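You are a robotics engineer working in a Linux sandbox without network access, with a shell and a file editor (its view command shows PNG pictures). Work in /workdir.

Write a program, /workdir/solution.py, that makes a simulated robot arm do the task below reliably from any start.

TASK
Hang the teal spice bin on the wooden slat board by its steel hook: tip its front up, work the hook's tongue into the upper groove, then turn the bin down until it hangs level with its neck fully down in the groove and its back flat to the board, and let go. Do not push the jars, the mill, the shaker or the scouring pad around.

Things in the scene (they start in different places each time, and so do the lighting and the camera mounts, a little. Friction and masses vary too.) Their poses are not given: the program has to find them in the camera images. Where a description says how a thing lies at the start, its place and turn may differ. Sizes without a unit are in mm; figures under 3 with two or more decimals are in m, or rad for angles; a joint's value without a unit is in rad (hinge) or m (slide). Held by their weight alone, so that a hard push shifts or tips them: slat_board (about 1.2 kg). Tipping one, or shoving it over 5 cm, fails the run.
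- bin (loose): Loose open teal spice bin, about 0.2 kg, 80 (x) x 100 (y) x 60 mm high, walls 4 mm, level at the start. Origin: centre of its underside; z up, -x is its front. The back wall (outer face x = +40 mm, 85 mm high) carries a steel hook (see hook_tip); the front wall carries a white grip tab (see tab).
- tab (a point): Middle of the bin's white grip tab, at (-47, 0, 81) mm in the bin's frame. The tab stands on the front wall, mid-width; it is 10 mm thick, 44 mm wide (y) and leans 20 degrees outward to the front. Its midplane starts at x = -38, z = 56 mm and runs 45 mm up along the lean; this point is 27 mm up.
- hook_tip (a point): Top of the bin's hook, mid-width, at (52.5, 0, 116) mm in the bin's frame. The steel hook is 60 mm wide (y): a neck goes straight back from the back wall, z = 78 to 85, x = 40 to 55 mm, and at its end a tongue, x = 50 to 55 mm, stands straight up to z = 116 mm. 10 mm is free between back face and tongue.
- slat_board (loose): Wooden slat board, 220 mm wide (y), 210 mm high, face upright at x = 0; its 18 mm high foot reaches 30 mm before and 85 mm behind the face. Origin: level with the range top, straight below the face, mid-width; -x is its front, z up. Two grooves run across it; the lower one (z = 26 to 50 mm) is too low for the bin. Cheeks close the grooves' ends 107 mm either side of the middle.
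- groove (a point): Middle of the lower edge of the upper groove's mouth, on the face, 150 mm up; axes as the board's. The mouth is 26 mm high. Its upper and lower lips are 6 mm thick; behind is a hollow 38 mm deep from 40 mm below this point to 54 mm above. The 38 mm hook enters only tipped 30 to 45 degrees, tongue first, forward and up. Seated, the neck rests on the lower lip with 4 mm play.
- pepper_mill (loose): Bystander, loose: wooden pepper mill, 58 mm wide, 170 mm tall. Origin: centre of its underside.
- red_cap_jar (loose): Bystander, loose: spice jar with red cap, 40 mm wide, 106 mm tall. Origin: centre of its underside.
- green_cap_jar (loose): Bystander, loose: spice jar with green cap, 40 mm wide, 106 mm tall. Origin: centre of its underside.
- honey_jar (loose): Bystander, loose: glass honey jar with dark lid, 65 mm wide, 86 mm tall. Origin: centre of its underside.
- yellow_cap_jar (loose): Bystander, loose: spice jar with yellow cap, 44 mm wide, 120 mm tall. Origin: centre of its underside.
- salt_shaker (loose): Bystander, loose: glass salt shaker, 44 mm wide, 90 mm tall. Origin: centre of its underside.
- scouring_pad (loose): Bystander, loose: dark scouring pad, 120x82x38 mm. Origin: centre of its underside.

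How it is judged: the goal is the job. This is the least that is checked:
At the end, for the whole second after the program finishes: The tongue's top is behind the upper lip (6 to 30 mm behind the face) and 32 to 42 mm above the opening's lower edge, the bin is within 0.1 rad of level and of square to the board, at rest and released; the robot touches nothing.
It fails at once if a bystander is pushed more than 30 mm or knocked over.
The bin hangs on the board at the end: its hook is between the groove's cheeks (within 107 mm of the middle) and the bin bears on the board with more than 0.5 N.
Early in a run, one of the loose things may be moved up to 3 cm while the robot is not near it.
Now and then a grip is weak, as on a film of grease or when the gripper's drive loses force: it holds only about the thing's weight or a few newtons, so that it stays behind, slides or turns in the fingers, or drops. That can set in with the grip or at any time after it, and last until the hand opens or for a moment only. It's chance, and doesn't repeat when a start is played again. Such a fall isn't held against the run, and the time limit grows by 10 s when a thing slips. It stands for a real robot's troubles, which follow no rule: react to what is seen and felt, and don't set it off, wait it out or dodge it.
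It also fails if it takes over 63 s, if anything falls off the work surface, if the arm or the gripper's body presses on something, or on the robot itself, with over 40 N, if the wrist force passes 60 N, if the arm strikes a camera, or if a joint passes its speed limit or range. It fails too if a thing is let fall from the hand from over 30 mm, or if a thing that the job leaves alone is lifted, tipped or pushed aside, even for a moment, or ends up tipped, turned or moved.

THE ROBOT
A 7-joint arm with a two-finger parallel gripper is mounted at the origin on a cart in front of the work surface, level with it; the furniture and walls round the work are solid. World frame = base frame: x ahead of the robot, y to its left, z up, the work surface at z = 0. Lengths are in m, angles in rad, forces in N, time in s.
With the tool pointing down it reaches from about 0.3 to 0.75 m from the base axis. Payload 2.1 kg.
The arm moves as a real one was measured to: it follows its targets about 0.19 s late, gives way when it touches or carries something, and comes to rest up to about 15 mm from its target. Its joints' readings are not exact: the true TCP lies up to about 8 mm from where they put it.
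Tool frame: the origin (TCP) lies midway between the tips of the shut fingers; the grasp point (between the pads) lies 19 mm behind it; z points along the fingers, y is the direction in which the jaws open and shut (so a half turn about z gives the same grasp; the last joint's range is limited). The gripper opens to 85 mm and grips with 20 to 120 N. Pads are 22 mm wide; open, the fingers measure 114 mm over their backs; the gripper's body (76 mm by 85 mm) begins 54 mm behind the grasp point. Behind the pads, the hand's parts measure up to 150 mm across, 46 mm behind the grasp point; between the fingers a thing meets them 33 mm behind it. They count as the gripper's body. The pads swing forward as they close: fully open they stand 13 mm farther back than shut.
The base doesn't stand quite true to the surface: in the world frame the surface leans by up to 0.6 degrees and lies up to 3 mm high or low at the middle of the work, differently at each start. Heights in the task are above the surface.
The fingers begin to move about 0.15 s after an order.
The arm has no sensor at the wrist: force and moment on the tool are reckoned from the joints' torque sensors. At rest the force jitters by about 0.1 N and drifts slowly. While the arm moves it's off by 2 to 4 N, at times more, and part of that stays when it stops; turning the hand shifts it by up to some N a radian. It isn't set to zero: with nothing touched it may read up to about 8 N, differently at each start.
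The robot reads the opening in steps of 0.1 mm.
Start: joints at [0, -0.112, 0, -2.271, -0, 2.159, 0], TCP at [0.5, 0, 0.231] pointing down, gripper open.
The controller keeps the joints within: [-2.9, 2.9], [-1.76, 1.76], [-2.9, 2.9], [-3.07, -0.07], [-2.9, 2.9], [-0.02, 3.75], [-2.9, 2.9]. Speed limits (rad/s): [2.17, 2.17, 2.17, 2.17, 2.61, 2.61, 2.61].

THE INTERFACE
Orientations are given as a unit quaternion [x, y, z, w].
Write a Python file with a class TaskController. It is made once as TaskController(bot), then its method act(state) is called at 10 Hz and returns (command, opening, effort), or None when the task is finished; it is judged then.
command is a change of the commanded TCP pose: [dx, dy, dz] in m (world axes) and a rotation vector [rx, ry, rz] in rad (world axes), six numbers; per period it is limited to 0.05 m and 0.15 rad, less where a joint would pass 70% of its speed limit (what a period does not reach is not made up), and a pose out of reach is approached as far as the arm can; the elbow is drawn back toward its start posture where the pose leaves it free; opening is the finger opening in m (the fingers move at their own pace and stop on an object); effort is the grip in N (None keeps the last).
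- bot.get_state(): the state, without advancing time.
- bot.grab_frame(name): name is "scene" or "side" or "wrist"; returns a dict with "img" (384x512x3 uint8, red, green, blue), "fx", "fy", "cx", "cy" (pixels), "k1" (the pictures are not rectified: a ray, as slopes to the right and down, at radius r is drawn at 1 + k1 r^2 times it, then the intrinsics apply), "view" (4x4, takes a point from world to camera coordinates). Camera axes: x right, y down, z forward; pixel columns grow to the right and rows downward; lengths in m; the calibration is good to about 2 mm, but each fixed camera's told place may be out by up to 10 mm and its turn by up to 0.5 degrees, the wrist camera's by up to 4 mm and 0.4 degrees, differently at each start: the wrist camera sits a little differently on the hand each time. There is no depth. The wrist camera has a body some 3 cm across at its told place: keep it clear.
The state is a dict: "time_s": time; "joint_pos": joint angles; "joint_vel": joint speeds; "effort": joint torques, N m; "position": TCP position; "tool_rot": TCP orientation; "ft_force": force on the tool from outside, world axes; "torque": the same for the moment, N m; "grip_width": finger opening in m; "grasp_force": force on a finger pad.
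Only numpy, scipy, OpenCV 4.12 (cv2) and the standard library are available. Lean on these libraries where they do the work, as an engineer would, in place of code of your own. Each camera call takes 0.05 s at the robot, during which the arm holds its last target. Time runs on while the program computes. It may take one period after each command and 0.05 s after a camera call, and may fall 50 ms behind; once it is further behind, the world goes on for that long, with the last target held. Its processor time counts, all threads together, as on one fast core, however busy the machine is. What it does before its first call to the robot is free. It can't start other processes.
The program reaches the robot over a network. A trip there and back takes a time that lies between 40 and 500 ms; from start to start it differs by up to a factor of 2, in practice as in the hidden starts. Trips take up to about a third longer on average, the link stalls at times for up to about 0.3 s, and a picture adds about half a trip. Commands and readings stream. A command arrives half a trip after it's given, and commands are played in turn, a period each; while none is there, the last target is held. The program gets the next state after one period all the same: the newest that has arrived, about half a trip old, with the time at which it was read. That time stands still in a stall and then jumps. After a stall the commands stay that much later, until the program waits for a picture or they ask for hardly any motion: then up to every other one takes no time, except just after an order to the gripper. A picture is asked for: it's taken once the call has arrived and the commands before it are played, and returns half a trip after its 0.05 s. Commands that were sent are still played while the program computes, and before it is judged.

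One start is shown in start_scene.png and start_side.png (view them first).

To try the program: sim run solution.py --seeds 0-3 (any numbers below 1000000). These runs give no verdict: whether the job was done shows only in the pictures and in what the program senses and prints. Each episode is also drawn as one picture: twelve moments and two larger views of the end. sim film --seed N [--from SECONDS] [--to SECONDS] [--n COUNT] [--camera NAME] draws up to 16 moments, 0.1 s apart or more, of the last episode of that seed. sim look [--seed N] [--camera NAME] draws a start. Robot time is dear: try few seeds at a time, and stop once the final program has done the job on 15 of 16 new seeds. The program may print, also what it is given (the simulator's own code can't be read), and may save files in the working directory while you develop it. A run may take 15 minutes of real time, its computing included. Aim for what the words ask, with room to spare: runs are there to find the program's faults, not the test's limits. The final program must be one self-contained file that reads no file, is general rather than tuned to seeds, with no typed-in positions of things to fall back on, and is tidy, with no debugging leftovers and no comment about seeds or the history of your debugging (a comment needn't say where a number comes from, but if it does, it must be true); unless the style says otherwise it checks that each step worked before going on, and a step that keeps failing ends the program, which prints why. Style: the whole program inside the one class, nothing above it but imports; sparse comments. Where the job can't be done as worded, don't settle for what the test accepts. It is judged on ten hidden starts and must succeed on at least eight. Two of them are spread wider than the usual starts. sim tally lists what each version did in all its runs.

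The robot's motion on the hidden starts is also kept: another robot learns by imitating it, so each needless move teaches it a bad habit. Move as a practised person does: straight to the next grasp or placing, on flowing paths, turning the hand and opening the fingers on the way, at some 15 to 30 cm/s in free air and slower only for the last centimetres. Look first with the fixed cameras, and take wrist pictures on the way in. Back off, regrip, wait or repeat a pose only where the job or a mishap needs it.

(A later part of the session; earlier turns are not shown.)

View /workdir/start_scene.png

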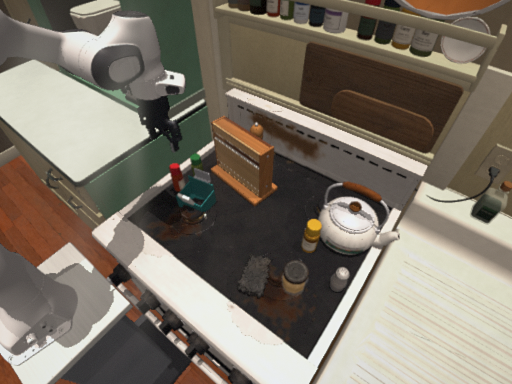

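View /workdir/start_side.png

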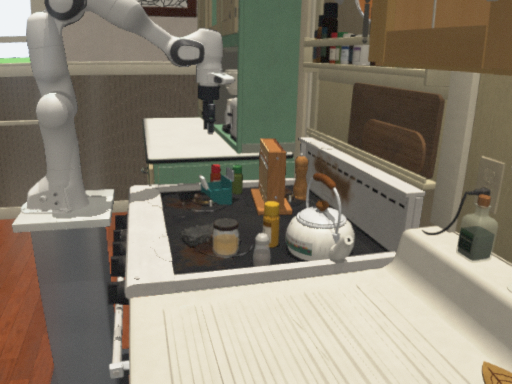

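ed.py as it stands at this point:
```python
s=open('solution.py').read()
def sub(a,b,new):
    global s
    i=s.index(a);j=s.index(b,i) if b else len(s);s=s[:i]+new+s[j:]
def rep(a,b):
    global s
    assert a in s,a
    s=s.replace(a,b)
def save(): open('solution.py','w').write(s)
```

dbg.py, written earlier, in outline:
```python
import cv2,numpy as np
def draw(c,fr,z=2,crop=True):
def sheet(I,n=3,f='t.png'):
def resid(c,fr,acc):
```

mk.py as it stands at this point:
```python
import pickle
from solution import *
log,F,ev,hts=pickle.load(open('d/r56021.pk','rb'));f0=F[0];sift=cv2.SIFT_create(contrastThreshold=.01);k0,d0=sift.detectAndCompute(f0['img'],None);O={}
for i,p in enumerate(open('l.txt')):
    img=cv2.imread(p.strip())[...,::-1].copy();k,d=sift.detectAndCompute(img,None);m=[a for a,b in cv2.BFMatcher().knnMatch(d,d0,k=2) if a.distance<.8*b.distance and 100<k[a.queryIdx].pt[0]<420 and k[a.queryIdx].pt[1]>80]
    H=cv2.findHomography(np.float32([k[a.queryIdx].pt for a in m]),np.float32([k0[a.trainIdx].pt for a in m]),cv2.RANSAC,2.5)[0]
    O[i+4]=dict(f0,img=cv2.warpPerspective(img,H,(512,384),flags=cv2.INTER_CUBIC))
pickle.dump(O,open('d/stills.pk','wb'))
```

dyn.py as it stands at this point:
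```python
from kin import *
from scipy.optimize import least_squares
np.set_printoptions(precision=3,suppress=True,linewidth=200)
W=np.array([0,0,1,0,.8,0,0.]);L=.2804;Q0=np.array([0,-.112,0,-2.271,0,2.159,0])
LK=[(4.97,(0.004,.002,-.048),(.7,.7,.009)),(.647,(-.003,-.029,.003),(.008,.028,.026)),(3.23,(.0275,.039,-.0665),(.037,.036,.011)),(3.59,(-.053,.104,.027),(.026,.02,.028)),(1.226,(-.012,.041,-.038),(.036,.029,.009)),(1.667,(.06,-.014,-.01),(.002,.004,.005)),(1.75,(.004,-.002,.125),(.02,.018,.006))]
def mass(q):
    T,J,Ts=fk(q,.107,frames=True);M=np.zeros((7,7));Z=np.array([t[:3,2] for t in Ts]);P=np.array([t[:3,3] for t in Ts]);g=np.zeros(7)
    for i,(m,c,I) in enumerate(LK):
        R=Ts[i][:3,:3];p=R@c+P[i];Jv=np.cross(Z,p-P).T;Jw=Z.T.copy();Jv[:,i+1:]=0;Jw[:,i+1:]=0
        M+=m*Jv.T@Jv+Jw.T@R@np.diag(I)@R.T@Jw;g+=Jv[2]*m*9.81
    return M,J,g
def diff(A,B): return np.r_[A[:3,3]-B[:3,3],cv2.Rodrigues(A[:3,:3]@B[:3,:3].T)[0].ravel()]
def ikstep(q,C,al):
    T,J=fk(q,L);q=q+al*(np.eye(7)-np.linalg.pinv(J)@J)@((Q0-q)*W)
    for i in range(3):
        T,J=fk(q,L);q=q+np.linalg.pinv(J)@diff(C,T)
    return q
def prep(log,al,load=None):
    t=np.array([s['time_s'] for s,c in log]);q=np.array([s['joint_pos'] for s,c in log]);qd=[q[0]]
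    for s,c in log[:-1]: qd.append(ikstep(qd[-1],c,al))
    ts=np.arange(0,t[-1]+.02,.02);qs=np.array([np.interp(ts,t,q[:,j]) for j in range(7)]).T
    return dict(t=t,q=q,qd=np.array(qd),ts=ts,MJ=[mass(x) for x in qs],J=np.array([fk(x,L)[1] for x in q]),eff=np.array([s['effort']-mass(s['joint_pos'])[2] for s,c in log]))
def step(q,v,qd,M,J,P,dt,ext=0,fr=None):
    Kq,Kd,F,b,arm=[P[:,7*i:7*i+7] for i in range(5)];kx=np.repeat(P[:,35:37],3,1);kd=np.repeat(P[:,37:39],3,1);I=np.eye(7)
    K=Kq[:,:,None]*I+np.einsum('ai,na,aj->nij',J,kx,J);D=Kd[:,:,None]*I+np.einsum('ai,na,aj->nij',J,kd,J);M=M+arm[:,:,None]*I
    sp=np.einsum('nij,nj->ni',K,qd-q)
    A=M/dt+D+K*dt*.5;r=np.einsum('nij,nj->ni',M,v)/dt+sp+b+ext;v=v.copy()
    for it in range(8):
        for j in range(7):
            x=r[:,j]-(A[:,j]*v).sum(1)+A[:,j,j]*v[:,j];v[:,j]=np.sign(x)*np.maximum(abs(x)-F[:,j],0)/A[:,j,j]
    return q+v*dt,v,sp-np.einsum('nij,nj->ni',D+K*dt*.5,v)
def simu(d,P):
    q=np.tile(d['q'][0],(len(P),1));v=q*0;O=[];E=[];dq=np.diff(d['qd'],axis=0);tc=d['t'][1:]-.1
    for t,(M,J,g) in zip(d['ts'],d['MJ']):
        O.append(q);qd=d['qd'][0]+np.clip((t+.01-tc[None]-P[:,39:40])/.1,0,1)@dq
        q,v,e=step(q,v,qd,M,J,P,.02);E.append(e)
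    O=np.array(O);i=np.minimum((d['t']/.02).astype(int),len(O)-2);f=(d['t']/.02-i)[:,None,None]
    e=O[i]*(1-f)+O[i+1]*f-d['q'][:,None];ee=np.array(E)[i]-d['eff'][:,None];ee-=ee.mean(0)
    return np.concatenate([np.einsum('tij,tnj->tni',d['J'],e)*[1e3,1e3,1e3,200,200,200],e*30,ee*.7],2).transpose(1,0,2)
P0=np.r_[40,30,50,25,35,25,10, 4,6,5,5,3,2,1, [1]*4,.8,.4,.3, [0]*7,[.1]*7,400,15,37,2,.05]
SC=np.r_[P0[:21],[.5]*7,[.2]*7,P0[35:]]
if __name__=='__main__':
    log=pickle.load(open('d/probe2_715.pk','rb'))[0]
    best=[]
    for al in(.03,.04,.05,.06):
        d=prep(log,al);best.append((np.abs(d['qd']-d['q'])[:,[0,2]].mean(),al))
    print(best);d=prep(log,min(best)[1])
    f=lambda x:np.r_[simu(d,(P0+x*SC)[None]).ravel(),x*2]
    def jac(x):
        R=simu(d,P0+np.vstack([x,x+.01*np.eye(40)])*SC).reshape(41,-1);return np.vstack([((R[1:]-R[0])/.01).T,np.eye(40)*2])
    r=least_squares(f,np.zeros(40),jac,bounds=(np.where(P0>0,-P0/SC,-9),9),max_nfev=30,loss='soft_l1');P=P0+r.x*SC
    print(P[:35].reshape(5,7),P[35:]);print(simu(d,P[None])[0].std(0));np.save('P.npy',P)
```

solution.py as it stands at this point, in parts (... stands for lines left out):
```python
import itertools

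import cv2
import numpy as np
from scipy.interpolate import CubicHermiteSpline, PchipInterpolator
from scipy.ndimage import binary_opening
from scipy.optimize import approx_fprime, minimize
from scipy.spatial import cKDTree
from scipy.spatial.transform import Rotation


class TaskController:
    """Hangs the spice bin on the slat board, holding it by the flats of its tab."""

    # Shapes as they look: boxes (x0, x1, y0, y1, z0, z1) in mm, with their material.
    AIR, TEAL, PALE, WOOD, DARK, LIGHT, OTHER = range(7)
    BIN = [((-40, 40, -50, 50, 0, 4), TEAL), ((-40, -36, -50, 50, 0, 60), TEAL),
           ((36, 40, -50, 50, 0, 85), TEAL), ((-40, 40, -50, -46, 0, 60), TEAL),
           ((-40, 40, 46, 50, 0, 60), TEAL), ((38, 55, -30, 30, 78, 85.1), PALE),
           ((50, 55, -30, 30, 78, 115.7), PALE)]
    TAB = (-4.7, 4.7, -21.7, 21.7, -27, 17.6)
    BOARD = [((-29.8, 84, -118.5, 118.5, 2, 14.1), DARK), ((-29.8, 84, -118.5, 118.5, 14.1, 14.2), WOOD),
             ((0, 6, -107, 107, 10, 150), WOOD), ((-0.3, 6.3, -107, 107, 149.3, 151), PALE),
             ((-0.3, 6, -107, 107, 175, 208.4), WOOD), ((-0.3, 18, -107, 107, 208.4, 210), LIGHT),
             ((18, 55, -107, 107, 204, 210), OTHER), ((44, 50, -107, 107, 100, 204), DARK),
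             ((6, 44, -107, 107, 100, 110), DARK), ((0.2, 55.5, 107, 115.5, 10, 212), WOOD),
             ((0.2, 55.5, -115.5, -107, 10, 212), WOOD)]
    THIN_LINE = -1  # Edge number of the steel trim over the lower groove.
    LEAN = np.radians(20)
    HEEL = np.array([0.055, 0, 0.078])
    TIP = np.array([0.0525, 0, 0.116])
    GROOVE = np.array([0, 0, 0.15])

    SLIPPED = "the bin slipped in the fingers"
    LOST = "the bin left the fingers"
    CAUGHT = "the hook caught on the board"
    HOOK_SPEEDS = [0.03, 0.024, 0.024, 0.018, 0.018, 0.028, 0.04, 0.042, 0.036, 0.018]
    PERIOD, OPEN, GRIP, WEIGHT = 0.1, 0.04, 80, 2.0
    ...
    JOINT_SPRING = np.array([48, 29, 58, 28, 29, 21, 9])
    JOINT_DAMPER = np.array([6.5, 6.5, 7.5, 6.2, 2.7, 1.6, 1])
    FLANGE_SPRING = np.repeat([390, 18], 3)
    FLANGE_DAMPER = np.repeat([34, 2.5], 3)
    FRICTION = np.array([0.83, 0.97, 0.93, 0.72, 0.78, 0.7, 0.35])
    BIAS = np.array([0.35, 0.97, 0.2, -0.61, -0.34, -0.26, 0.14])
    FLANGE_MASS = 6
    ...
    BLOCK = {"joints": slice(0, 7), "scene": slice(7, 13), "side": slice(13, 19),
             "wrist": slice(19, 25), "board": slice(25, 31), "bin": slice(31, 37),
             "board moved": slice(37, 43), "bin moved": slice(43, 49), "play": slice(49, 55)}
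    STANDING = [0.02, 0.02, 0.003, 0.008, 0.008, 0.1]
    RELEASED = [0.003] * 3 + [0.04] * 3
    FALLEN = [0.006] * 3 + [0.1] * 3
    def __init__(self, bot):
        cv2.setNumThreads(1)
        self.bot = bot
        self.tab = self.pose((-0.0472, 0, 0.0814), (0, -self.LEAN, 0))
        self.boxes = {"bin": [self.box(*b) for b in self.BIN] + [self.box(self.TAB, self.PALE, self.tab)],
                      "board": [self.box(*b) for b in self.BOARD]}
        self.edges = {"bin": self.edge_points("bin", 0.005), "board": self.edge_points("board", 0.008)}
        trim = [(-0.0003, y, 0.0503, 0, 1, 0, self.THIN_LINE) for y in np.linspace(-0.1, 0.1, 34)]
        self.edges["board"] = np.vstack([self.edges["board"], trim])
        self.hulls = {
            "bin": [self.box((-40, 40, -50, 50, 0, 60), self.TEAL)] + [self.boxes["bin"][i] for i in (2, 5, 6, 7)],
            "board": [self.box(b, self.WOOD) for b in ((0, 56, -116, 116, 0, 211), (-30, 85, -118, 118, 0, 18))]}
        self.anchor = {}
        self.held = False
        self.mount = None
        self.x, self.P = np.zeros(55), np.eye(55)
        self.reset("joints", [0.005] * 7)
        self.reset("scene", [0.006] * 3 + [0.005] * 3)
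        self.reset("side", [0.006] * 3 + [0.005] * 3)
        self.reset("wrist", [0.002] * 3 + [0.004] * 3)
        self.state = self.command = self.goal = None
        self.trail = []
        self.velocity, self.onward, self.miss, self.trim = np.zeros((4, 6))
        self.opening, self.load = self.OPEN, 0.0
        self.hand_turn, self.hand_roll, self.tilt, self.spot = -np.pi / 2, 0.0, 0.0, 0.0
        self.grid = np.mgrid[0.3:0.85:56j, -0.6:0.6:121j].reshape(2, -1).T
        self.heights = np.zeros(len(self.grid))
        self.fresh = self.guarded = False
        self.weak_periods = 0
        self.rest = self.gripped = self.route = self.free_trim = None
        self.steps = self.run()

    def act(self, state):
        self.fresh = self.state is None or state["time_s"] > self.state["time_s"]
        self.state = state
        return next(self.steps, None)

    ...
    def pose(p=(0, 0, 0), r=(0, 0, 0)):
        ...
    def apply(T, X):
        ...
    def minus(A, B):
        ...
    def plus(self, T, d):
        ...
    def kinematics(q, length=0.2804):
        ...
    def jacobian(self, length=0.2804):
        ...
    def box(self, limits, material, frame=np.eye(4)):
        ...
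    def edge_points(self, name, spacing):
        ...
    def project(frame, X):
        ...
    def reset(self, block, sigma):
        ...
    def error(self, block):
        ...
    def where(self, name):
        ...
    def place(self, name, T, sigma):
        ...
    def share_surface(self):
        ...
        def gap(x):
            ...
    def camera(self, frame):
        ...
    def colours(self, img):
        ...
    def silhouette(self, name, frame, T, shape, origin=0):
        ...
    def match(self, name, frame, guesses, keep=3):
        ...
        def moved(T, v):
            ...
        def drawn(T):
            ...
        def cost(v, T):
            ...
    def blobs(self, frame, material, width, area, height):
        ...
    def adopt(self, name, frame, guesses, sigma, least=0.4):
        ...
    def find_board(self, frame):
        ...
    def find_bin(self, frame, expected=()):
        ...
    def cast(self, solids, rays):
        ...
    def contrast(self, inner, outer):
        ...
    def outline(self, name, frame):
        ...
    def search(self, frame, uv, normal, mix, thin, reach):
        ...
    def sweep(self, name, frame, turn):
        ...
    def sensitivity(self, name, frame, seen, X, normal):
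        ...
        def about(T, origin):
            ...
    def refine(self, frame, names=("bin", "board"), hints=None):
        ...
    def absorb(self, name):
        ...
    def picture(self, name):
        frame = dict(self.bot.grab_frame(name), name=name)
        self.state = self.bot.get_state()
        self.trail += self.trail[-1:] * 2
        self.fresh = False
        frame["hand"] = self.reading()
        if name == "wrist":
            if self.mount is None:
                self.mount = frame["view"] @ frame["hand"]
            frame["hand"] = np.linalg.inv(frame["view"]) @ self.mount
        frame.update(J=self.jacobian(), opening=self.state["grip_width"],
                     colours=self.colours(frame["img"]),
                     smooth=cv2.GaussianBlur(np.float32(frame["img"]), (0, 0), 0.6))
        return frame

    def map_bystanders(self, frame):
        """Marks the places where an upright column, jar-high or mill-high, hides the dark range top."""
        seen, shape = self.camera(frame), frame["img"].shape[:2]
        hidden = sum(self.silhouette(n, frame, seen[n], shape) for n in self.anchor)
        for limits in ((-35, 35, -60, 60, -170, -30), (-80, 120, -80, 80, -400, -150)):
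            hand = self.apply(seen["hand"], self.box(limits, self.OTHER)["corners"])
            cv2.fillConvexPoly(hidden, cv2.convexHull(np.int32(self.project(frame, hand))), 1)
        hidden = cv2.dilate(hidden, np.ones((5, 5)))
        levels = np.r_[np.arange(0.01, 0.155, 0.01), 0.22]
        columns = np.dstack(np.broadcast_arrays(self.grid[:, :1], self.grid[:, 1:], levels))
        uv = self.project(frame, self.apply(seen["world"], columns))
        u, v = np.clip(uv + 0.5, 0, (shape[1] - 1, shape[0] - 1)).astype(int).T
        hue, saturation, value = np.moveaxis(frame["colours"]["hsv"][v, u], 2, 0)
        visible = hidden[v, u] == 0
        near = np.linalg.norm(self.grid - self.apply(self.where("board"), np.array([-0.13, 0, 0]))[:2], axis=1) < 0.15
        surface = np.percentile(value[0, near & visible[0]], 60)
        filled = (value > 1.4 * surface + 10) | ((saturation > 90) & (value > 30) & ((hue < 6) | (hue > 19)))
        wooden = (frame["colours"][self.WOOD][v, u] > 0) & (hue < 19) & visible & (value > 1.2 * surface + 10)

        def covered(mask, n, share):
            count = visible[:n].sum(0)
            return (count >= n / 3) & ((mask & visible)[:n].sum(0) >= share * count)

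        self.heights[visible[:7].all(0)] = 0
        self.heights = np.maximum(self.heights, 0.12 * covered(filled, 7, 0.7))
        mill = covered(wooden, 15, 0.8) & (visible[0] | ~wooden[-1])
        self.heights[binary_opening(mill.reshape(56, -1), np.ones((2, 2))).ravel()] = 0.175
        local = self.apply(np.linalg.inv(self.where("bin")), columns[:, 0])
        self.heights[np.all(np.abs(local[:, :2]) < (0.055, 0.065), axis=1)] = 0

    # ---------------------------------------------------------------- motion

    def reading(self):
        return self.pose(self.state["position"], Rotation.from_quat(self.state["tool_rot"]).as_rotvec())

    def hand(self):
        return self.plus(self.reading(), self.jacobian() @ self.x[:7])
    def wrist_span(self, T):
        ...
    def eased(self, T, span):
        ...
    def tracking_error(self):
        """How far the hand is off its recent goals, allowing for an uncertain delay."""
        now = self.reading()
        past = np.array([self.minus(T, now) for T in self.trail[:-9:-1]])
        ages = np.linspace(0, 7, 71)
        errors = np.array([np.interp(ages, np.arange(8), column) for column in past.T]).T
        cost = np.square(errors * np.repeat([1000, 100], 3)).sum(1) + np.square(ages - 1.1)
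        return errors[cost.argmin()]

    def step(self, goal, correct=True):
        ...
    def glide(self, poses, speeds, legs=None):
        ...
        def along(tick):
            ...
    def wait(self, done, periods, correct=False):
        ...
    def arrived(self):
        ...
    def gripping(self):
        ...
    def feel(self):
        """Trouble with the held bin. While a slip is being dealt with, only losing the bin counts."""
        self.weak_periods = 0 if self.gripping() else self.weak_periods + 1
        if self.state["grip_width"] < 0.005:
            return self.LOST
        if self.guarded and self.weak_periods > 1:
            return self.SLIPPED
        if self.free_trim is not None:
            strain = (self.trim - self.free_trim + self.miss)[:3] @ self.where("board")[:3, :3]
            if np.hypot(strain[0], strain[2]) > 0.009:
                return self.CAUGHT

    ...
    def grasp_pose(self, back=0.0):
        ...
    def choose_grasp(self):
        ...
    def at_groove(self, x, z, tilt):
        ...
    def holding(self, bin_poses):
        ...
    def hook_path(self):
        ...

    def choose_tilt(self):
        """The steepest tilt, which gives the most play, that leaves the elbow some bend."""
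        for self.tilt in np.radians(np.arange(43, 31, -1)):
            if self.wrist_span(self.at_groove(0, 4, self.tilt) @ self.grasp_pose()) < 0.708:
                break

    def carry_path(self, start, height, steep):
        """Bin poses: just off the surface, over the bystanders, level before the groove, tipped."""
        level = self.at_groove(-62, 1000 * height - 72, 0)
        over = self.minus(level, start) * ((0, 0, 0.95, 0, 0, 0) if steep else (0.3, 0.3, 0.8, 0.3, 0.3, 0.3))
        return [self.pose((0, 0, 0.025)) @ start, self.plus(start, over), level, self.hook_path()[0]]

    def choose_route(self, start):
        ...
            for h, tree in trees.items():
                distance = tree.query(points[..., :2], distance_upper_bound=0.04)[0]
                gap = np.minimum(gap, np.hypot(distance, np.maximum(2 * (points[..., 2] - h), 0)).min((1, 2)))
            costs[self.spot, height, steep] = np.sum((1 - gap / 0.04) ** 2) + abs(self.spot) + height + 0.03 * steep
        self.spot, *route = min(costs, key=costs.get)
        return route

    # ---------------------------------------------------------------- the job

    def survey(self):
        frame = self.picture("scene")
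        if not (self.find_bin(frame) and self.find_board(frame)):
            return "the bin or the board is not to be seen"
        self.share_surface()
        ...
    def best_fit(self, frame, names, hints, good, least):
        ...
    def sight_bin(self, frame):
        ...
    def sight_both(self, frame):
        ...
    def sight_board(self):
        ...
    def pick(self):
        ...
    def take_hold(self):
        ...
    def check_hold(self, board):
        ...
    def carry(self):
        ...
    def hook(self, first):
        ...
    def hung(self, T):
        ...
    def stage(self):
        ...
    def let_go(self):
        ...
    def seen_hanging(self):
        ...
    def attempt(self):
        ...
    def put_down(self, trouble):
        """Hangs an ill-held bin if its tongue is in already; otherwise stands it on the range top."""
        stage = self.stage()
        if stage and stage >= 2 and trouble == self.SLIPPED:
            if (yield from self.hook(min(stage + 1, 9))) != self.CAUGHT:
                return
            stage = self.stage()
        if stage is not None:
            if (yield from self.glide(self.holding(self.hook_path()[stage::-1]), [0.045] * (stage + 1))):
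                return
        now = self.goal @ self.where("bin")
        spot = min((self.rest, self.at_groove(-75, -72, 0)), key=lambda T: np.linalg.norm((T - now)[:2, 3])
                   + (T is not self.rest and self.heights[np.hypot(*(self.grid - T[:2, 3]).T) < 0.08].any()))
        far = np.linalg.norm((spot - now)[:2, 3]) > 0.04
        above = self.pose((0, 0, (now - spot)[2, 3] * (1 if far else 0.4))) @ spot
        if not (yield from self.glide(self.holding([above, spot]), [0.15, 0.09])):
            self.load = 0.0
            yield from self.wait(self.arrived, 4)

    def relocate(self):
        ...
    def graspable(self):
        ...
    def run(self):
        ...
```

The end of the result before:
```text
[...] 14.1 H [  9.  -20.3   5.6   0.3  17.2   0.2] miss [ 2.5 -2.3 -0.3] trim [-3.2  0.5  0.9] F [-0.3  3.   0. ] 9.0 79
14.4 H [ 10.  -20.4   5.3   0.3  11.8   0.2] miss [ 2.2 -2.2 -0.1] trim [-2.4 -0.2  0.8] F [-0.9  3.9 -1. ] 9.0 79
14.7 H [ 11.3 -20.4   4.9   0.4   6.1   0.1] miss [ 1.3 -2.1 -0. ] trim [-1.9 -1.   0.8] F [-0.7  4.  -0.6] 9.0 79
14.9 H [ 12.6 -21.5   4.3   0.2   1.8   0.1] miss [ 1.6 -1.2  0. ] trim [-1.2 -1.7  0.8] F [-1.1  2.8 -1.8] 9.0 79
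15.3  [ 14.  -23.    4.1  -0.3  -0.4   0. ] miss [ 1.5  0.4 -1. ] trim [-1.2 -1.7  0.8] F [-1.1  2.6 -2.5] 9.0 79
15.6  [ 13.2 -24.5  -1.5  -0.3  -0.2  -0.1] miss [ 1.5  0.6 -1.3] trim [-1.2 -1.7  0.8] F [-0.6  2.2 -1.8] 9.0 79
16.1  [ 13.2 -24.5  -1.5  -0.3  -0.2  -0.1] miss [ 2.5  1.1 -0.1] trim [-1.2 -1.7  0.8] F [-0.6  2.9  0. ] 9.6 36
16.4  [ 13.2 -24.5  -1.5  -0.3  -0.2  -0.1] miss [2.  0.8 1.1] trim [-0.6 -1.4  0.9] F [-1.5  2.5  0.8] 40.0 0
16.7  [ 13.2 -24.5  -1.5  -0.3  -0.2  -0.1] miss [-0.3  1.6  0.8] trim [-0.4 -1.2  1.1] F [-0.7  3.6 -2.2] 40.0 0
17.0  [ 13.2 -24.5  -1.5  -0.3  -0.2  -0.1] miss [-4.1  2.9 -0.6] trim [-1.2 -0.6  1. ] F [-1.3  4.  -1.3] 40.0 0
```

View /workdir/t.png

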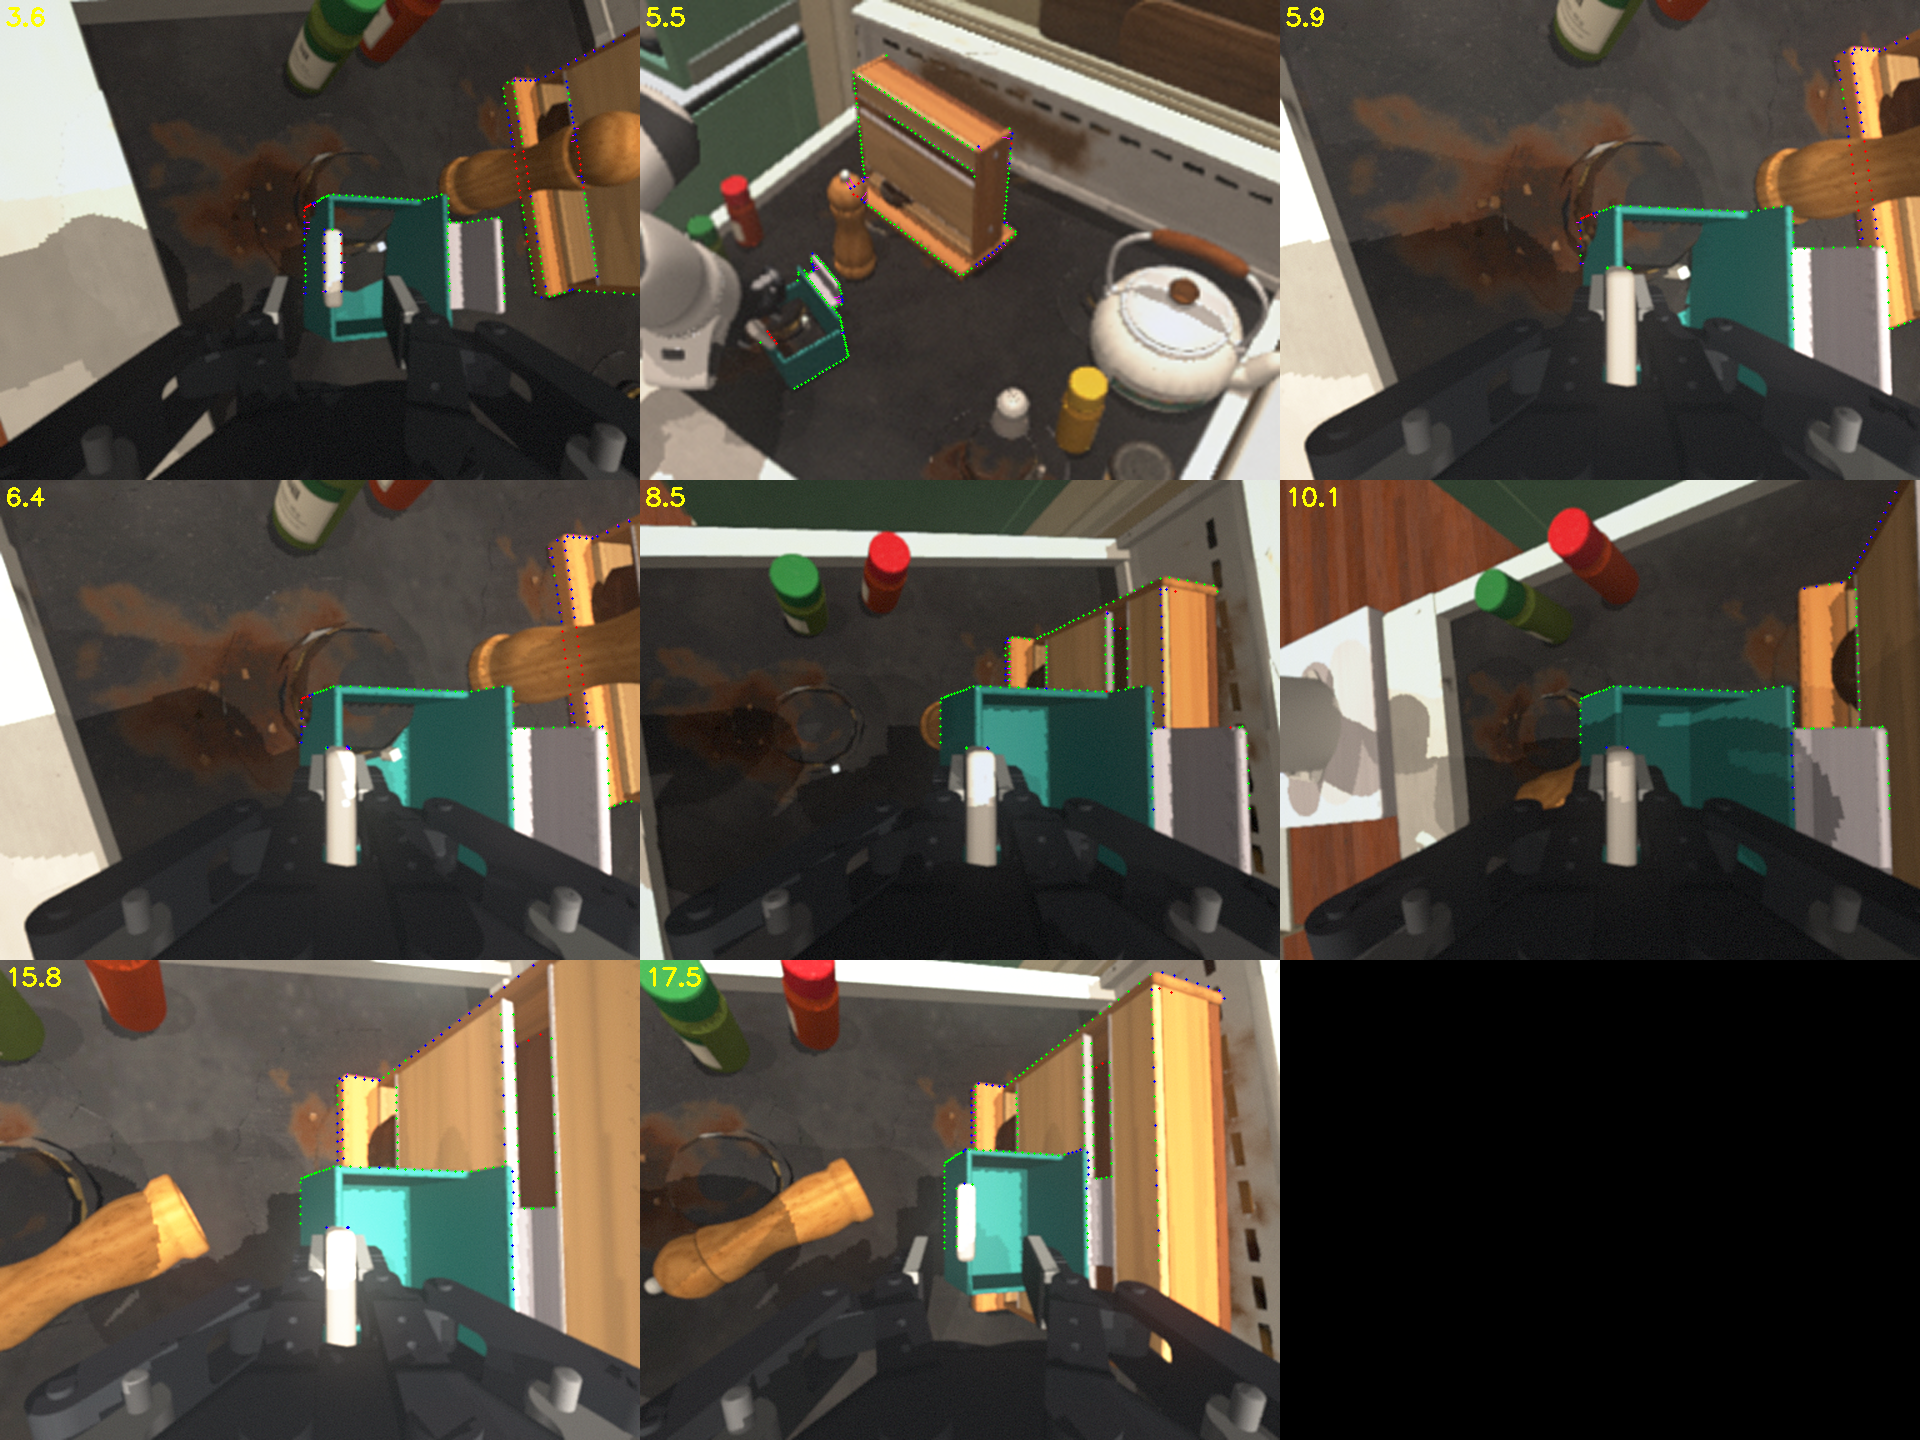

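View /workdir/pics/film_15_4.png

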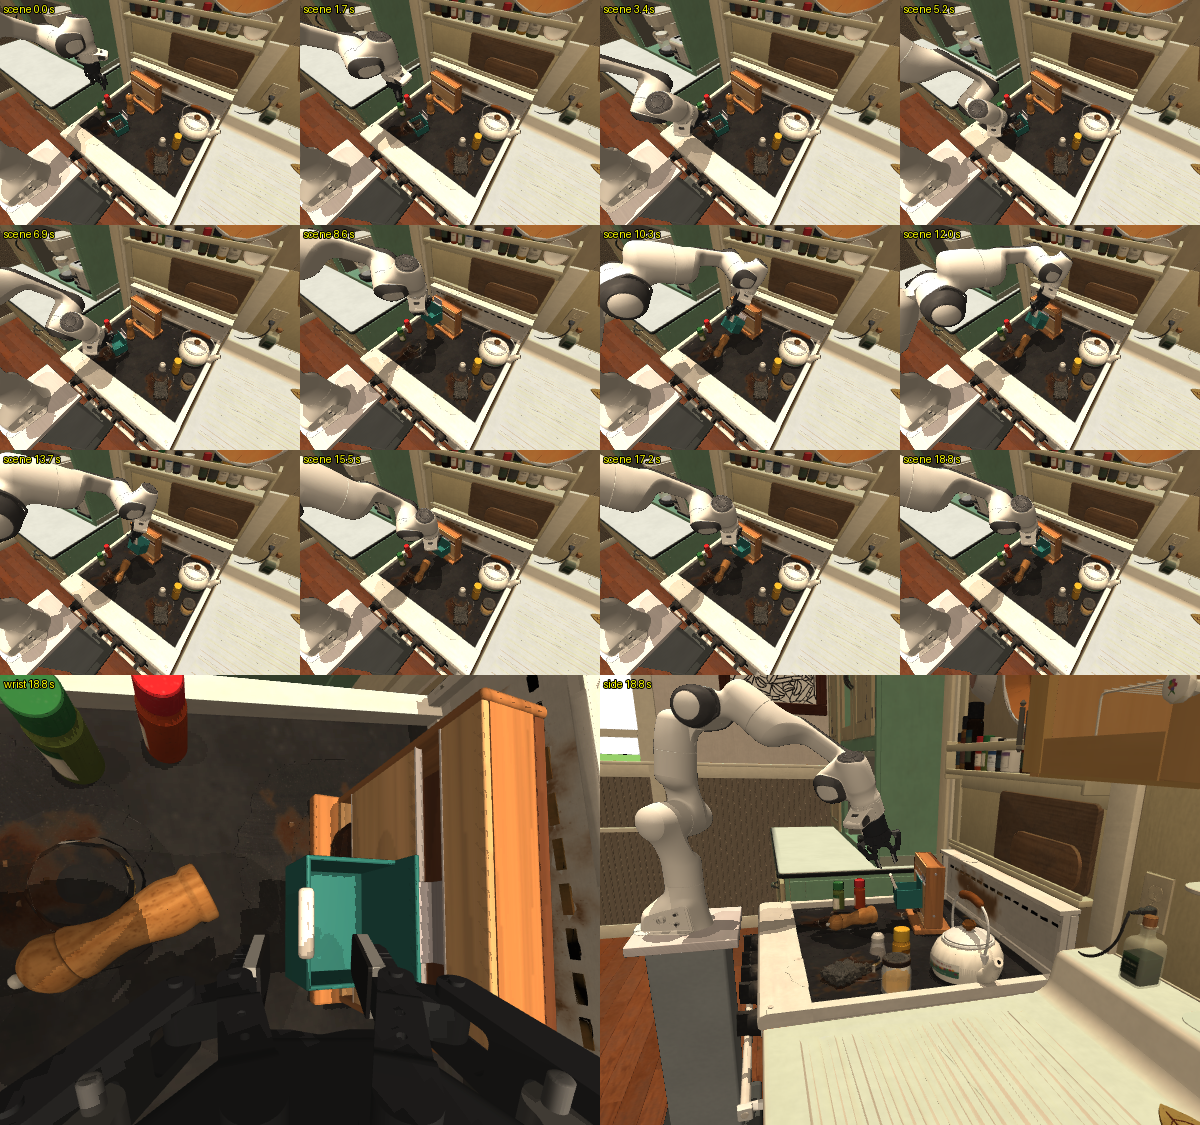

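```bash
cd /workdir; python3 - <<'E'
from ed import *
rep("""(-30, 85, -118, 118, 0, 18))]}
""","""(-30, 85, -118, 118, 0, 18))]}
        rings = [[(r * np.cos(a), r * np.sin(a), z) for a in np.arange(10) * np.pi / 5] for z, r in self.MILL]
        self.hulls["mill"] = [{"corners": np.vstack(pair), "material": self.WOOD} for pair in zip(rings, rings[1:])]
""")
rep("    THIN_LINE =","    MILL = [(0, 0.029), (0.035, 0.028), (0.1, 0.017), (0.135, 0.024), (0.16, 0.012)]  # Height, radius in m.\n    THIN_LINE =")
sub("        self.heights = np.maximum(self.heights, 0.12","    # ---------------------------------------------------------------- motion",'''        self.occupied |= covered(filled & ~mill[v, u], 7, 0.7)
        local = self.apply(np.linalg.inv(self.where("bin")), columns[:, 0])
        self.occupied[np.all(np.abs(local[:, :2]) < (0.055, 0.065), axis=1)] = False

    def obstacles(self):
        """The bystanders as balls: rows of centre and radius."""
        balls = [(*p, z, 0.005) for p in self.grid[self.occupied] for z in (0.05, 0.085, 0.115)]
        if self.mill is not None:
            balls += [(*self.mill[:2, 3], z, 0.026) for z in np.linspace(0.03, 0.145, 9)]
        return np.reshape(balls, (-1, 4))

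''')
rep("        self.heights[visible[:7].all(0)] = 0\n",'''        places = self.grid[covered(wooden, 15, 0.8) & (self.grid[:, 0] < self.where("board")[0, 3] + 0.02)]
        if len(places):
            bare = dict(frame, colours={self.WOOD: frame["colours"][self.WOOD] * (hidden == 0)})
            score, T = self.match("mill", bare, [self.pose((*p, 0)) for p in places], 1)
            self.mill = T if score > (0 if self.mill is None else 0.6) else self.mill
        mill = np.zeros(shape, bool)
        if self.mill is not None:
            mill = cv2.dilate(self.silhouette("mill", frame, seen["world"] @ self.mill, shape), np.ones((5, 5))) > 0
        self.occupied[visible[:7].all(0)] = False
''')
rep("levels = np.r_[np.arange(0.01, 0.155, 0.01), 0.22]","levels = np.linspace(0.01, 0.15, 15)")
rep("from scipy.ndimage import binary_opening\n","");rep("from scipy.spatial import cKDTree\n","")
rep("self.heights = np.zeros(len(self.grid))","self.occupied, self.mill = np.zeros(len(self.grid), bool), None")
rep('"""Marks the places where an upright column, jar-high or mill-high, hides the dark range top."""','"""Finds the mill, and marks the places where a jar-high column hides the dark range top."""')
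sub("    def carry_path(","    # ---------------------------------------------------------------- the job",'''    def carry_path(self, start, height, ahead, across):
        """Bin poses: just off the surface, past the bystanders, level before the groove, tipped."""
        level, R = self.at_groove(-62, 1000 * height - 72, 0), self.where("board")[:3, :3]
        way = self.minus(level, start)
        part = np.r_[R @ (way[:3] @ R * (ahead, across, 0.8 if ahead else 0.95)), way[3:] * across]
        return [self.pose((0, 0, 0.025)) @ start, self.plus(start, part), level, self.hook_path()[0]]

    def crowding(self, balls, poses):
        """A cost that grows as the bin, moving through the poses, comes within 3.5 cm of the balls."""
        knots = np.array([self.apply(np.linalg.inv(T), balls[:, :3]) for T in poses])
        outside = np.abs(np.linspace(knots[:-1], knots[1:], 6) - (0, 0, 0.04)) - (0.04, 0.05, 0.04)
        gap = np.linalg.norm(np.maximum(outside, 0), axis=3) + np.minimum(outside.max(3), 0) - balls[:, 3]
        return np.sum((1 - gap.min((0, 2), initial=0.035) / 0.035) ** 2)

    def choose_route(self, start):
        """Picks the place along the groove and the lowest way there that keep clear of the bystanders."""
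        balls, ends = self.obstacles(), np.array([start[:2, 3], self.at_groove(-30, 0, 0)[:2, 3]])
        balls = balls[np.all((balls[:, :2] > ends.min(0) - 0.16) & (balls[:, :2] < ends.max(0) + 0.16), axis=1)]
        costs = {}
        for self.spot in np.linspace(-0.069, 0.069, 13):
            poses = [self.at_groove(-62, 68, 0), *self.hook_path()[::3]]
            costs[self.spot] = self.crowding(balls, poses) + 30 * self.spot ** 2
        self.spot = min(costs, key=costs.get)
        routes = [(height, *bend) for height in (0.1, 0.14, 0.2) for bend in ((0.3, 0.3), (0.2, 0.9), (0, 0))]
        return min(routes, key=lambda r: self.crowding(balls, self.carry_path(start, *r)) + r[0] - 0.1 * r[1])

''')
rep("""
                   + (T is not self.rest and self.heights[np.hypot(*(self.grid - T[:2, 3]).T) < 0.08].any()))""","""
                   + (T is not self.rest) * self.crowding(self.obstacles(), [T, T]))""")
sub("        ages = np.linspace(0, 7, 71)","        errors =","        ages = np.linspace(0.6, min(2 + self.stalled, 7), 30)\n")
rep("        self.state = state\n","        self.stalled += not self.fresh\n        self.state = state\n")
rep("        self.fresh = False\n        frame","        self.fresh, self.stalled = False, 0\n        frame")
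rep("self.weak_periods = 0\n","self.weak_periods = self.stalled = 0\n")
save()
E
cat > obs.py <<'E'
import sys,pickle,time,glob
from solution import *
from dbg import *
def prep(c,f): f['smooth']=cv2.GaussianBlur(np.float32(f['img']),(0,0),.6);f['colours']=c.colours(f['img'])
I=[]
def do(c,f,n):
    t=time.time();c.map_bystanders(f);c.choose_tilt();r=c.choose_route(c.where('bin'));t=time.time()-t
    print(n,round(t,2),round(c.spot,3),r,'cost %.2f'%c.crowding(c.obstacles(),c.carry_path(c.where('bin'),*r)),None if c.mill is None else (np.linalg.inv(c.where('board'))@c.mill)[:2,3]*1e3)
    im=f['img'][...,::-1].copy();V=c.camera(f)['world']
    if c.mill is not None: cv2.drawContours(im,cv2.findContours(c.silhouette('mill',f,V@c.mill,(384,512)),0,1)[0],-1,(255,0,255))
    im=cv2.resize(im[95:335,110:370],None,fx=1.4,fy=1.4)
    for g in c.grid[c.occupied]: cv2.circle(im,tuple(((c.project(f,c.apply(V,np.r_[g,0]))-(110,95))*1.4).astype(int).tolist()),1,(0,255,255),-1)
    I.append(cv2.putText(im,str(n),(5,20),0,.6,(0,0,255),2))
for n in sys.argv[1:]:
    F=pickle.load(open('d/%s.pk'%n,'rb'))[1];c=TaskController(None)
    for f in [f for f in F if f['name']=='scene'][:2]: prep(c,f);c.x,c.anchor,c.held=f['snap'];do(c,f,n)
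for s,f in pickle.load(open('d/stills.pk','rb')).items():
    c=TaskController(None);prep(c,f);assert c.find_bin(f) and c.find_board(f);c.share_surface();do(c,f,s)
sheet(I[:30],6)
E
export OMP_NUM_THREADS=1; python3 obs.py r56666
cat > fit3.py <<'E'
from dyn import *
import dyn,glob
from multiprocessing import Pool
def load(n):
    Lg=pickle.load(open(n,'rb'))[0];k=[i for i,l in enumerate(Lg) if l['hook']][-1]-12;Lg=Lg[:k]
    d=prep([(l['st'],l['cmd']) for l in Lg],.05);t0=[l['st']['time_s'] for l in Lg if l['load']>0][0]+.35;d['ext']=[]
    for t in d['ts']:
        T,J=fk(np.array([np.interp(t,d['t'],d['q'][:,j]) for j in range(7)]),L);lev=T[:3,:3]@[0,-.04,.04];d['ext'].append(-J.T@np.r_[0,0,1,lev[1],-lev[0],0]*2*(t>t0))
    d['stall']=(np.diff(d['t'])<.01).sum();return d
src=open('dyn.py').read();a=src.index('def simu');b=src.index('P0=')
exec(src[a:b].replace("for t,(M,J,g) in zip(d['ts'],d['MJ'])","for t,(M,J,g),x in zip(d['ts'],d['MJ'],d['ext'])").replace("P,.02)","P,.02,x)"))
D=[load(n) for n in glob.glob('old/r*.pk')+glob.glob('d/r*.pk') if '56666' not in n];print([d['stall'] for d in D]);D=[d for d in D if not d['stall']]
def one(a): return simu(D[a[0]],a[1])[:,:,:6].reshape(len(a[1]),-1)
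pool=Pool(4);al=lambda X:np.hstack(pool.map(one,[(i,P0+X*SC) for i in range(len(D))]))
f=lambda x:np.r_[al(x[None])[0],x*3]
def jac(x):
    R=al(np.vstack([x,x+.01*np.eye(40)]));return np.vstack([((R[1:]-R[0])/.01).T,np.eye(40)*3])
r=least_squares(f,(np.load('P.npy')-P0)/SC+1e-3,jac,bounds=(np.where(P0>0,-P0/SC,-9),9),max_nfev=20,loss='soft_l1');P=P0+r.x*SC
print(P[:35].reshape(5,7),P[35:]);[print(simu(d,P[None])[0].std(0)[:6]) for d in D];np.save('P3.npy',P)
E
python3 fit3.py
```

View /workdir/t.png

```text
r56666 0.05 -0.069 (0.2, 0, 0) cost 0.78 [-109.5   11.2]
r56666 0.05 -0.069 (0.2, 0, 0) cost 0.58 [-117.3   15.7]
4 0.05 -0.069 (0.2, 0, 0) cost 0.54 [-108.1   15.6]
5 0.05 0.0 (0.1, 0.3, 0.3) cost 0.00 [-48.9 275.2]
6 0.05 0.0 (0.1, 0.3, 0.3) cost 0.08 [-23.2 241.3]
7 0.04 0.0 (0.1, 0.3, 0.3) cost 0.00 [ 21.9 246.7]
8 0.04 0.0 (0.1, 0.3, 0.3) cost 0.00 [-17.8 188.9]
9 0.04 0.0 (0.1, 0.3, 0.3) cost 0.00 [-32.2 236.6]
10 0.05 -0.011 (0.1, 0.3, 0.3) cost 0.00 [-86.2 102. ]
11 0.03 0.0 (0.1, 0.3, 0.3) cost 0.00 None
12 0.04 0.0 (0.1, 0.3, 0.3) cost 0.00 [-17.  206.1]
13 0.04 0.0 (0.1, 0.3, 0.3) cost 0.00 [-17.8 207.6]
14 0.04 0.0 (0.1, 0.3, 0.3) cost 0.00 [-11.6 189.1]
15 0.04 0.0 (0.1, 0.3, 0.3) cost 0.00 [ 10.5 262.3]
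16 0.05 0.0 (0.1, 0.3, 0.3) cost 0.00 [-71.  167.7]
17 0.04 0.0 (0.1, 0.3, 0.3) cost 0.00 [ 16.3 266.1]
18 0.05 0.0 (0.1, 0.3, 0.3) cost 0.01 [ 34.6 250.4]
19 0.04 0.0 (0.1, 0.3, 0.3) cost 0.00 [-49.  206.8]
20 0.05 0.0 (0.2, 0.3, 0.3) cost 0.00 None
21 0.05 0.0 (0.1, 0.3, 0.3) cost 0.00 [ 26.5 200.7]
22 0.04 0.0 (0.1, 0.3, 0.3) cost 0.00 [-20.1 192.1]
23 0.05 0.0 (0.1, 0.3, 0.3) cost 0.00 [-79.5 180.2]
24 0.04 0.0 (0.1, 0.3, 0.3) cost 0.20 [ 46.8 261.1]
25 0.05 0.0 (0.1, 0.2, 0.9) cost 0.25 [  7.5 192.4]
26 0.04 0.0 (0.1, 0.3, 0.3) cost 0.00 None
27 0.04 0.0 (0.1, 0.3, 0.3) cost 0.00 [-71.3 218.2]
28 0.04 0.0 (0.1, 0.3, 0.3) cost 0.05 [-23.3 251.9]
29 0.04 0.0 (0.1, 0.3, 0.3) cost 0.00 [ -4.5 207.2]
30 0.04 0.0 (0.1, 0.3, 0.3) cost 0.00 [  4.  189.4]
31 0.04 0.0 (0.1, 0.3, 0.3) cost 0.02 [  4.8 215.4]
32 0.04 -0.023 (0.1, 0.2, 0.9) cost 0.00 [-48.9 212.7]
33 0.05 -0.069 (0.1, 0.3, 0.3) cost 0.14 [-56.8 179.3]
[np.int64(0), np.int64(0), np.int64(0), np.int64(1), np.int64(1), np.int64(0), np.int64(0)]
[[30.484 26.011 18.438 20.565 24.614 23.067  4.757]
 [ 5.405  5.648  2.985  4.668  2.626  2.357  0.532]
 [ 0.611  0.938  0.426  0.572  0.609  0.647  0.214]
 [ 0.01   0.812  0.465 -0.412 -0.336 -0.026  0.073]
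 [ 0.075  0.     0.     0.161  0.052  0.039  0.033]] [337.1    12.47   33.34    1.689   0.155]
[0.971 1.233 1.012 0.485 0.909 0.91 ]
[1.329 1.406 1.399 0.521 1.057 1.009]
[1.394 1.796 0.718 0.782 1.131 0.614]
[1.258 1.493 0.881 0.659 1.817 2.07 ]
[2.392 2.476 1.444 1.061 2.582 3.715]
```

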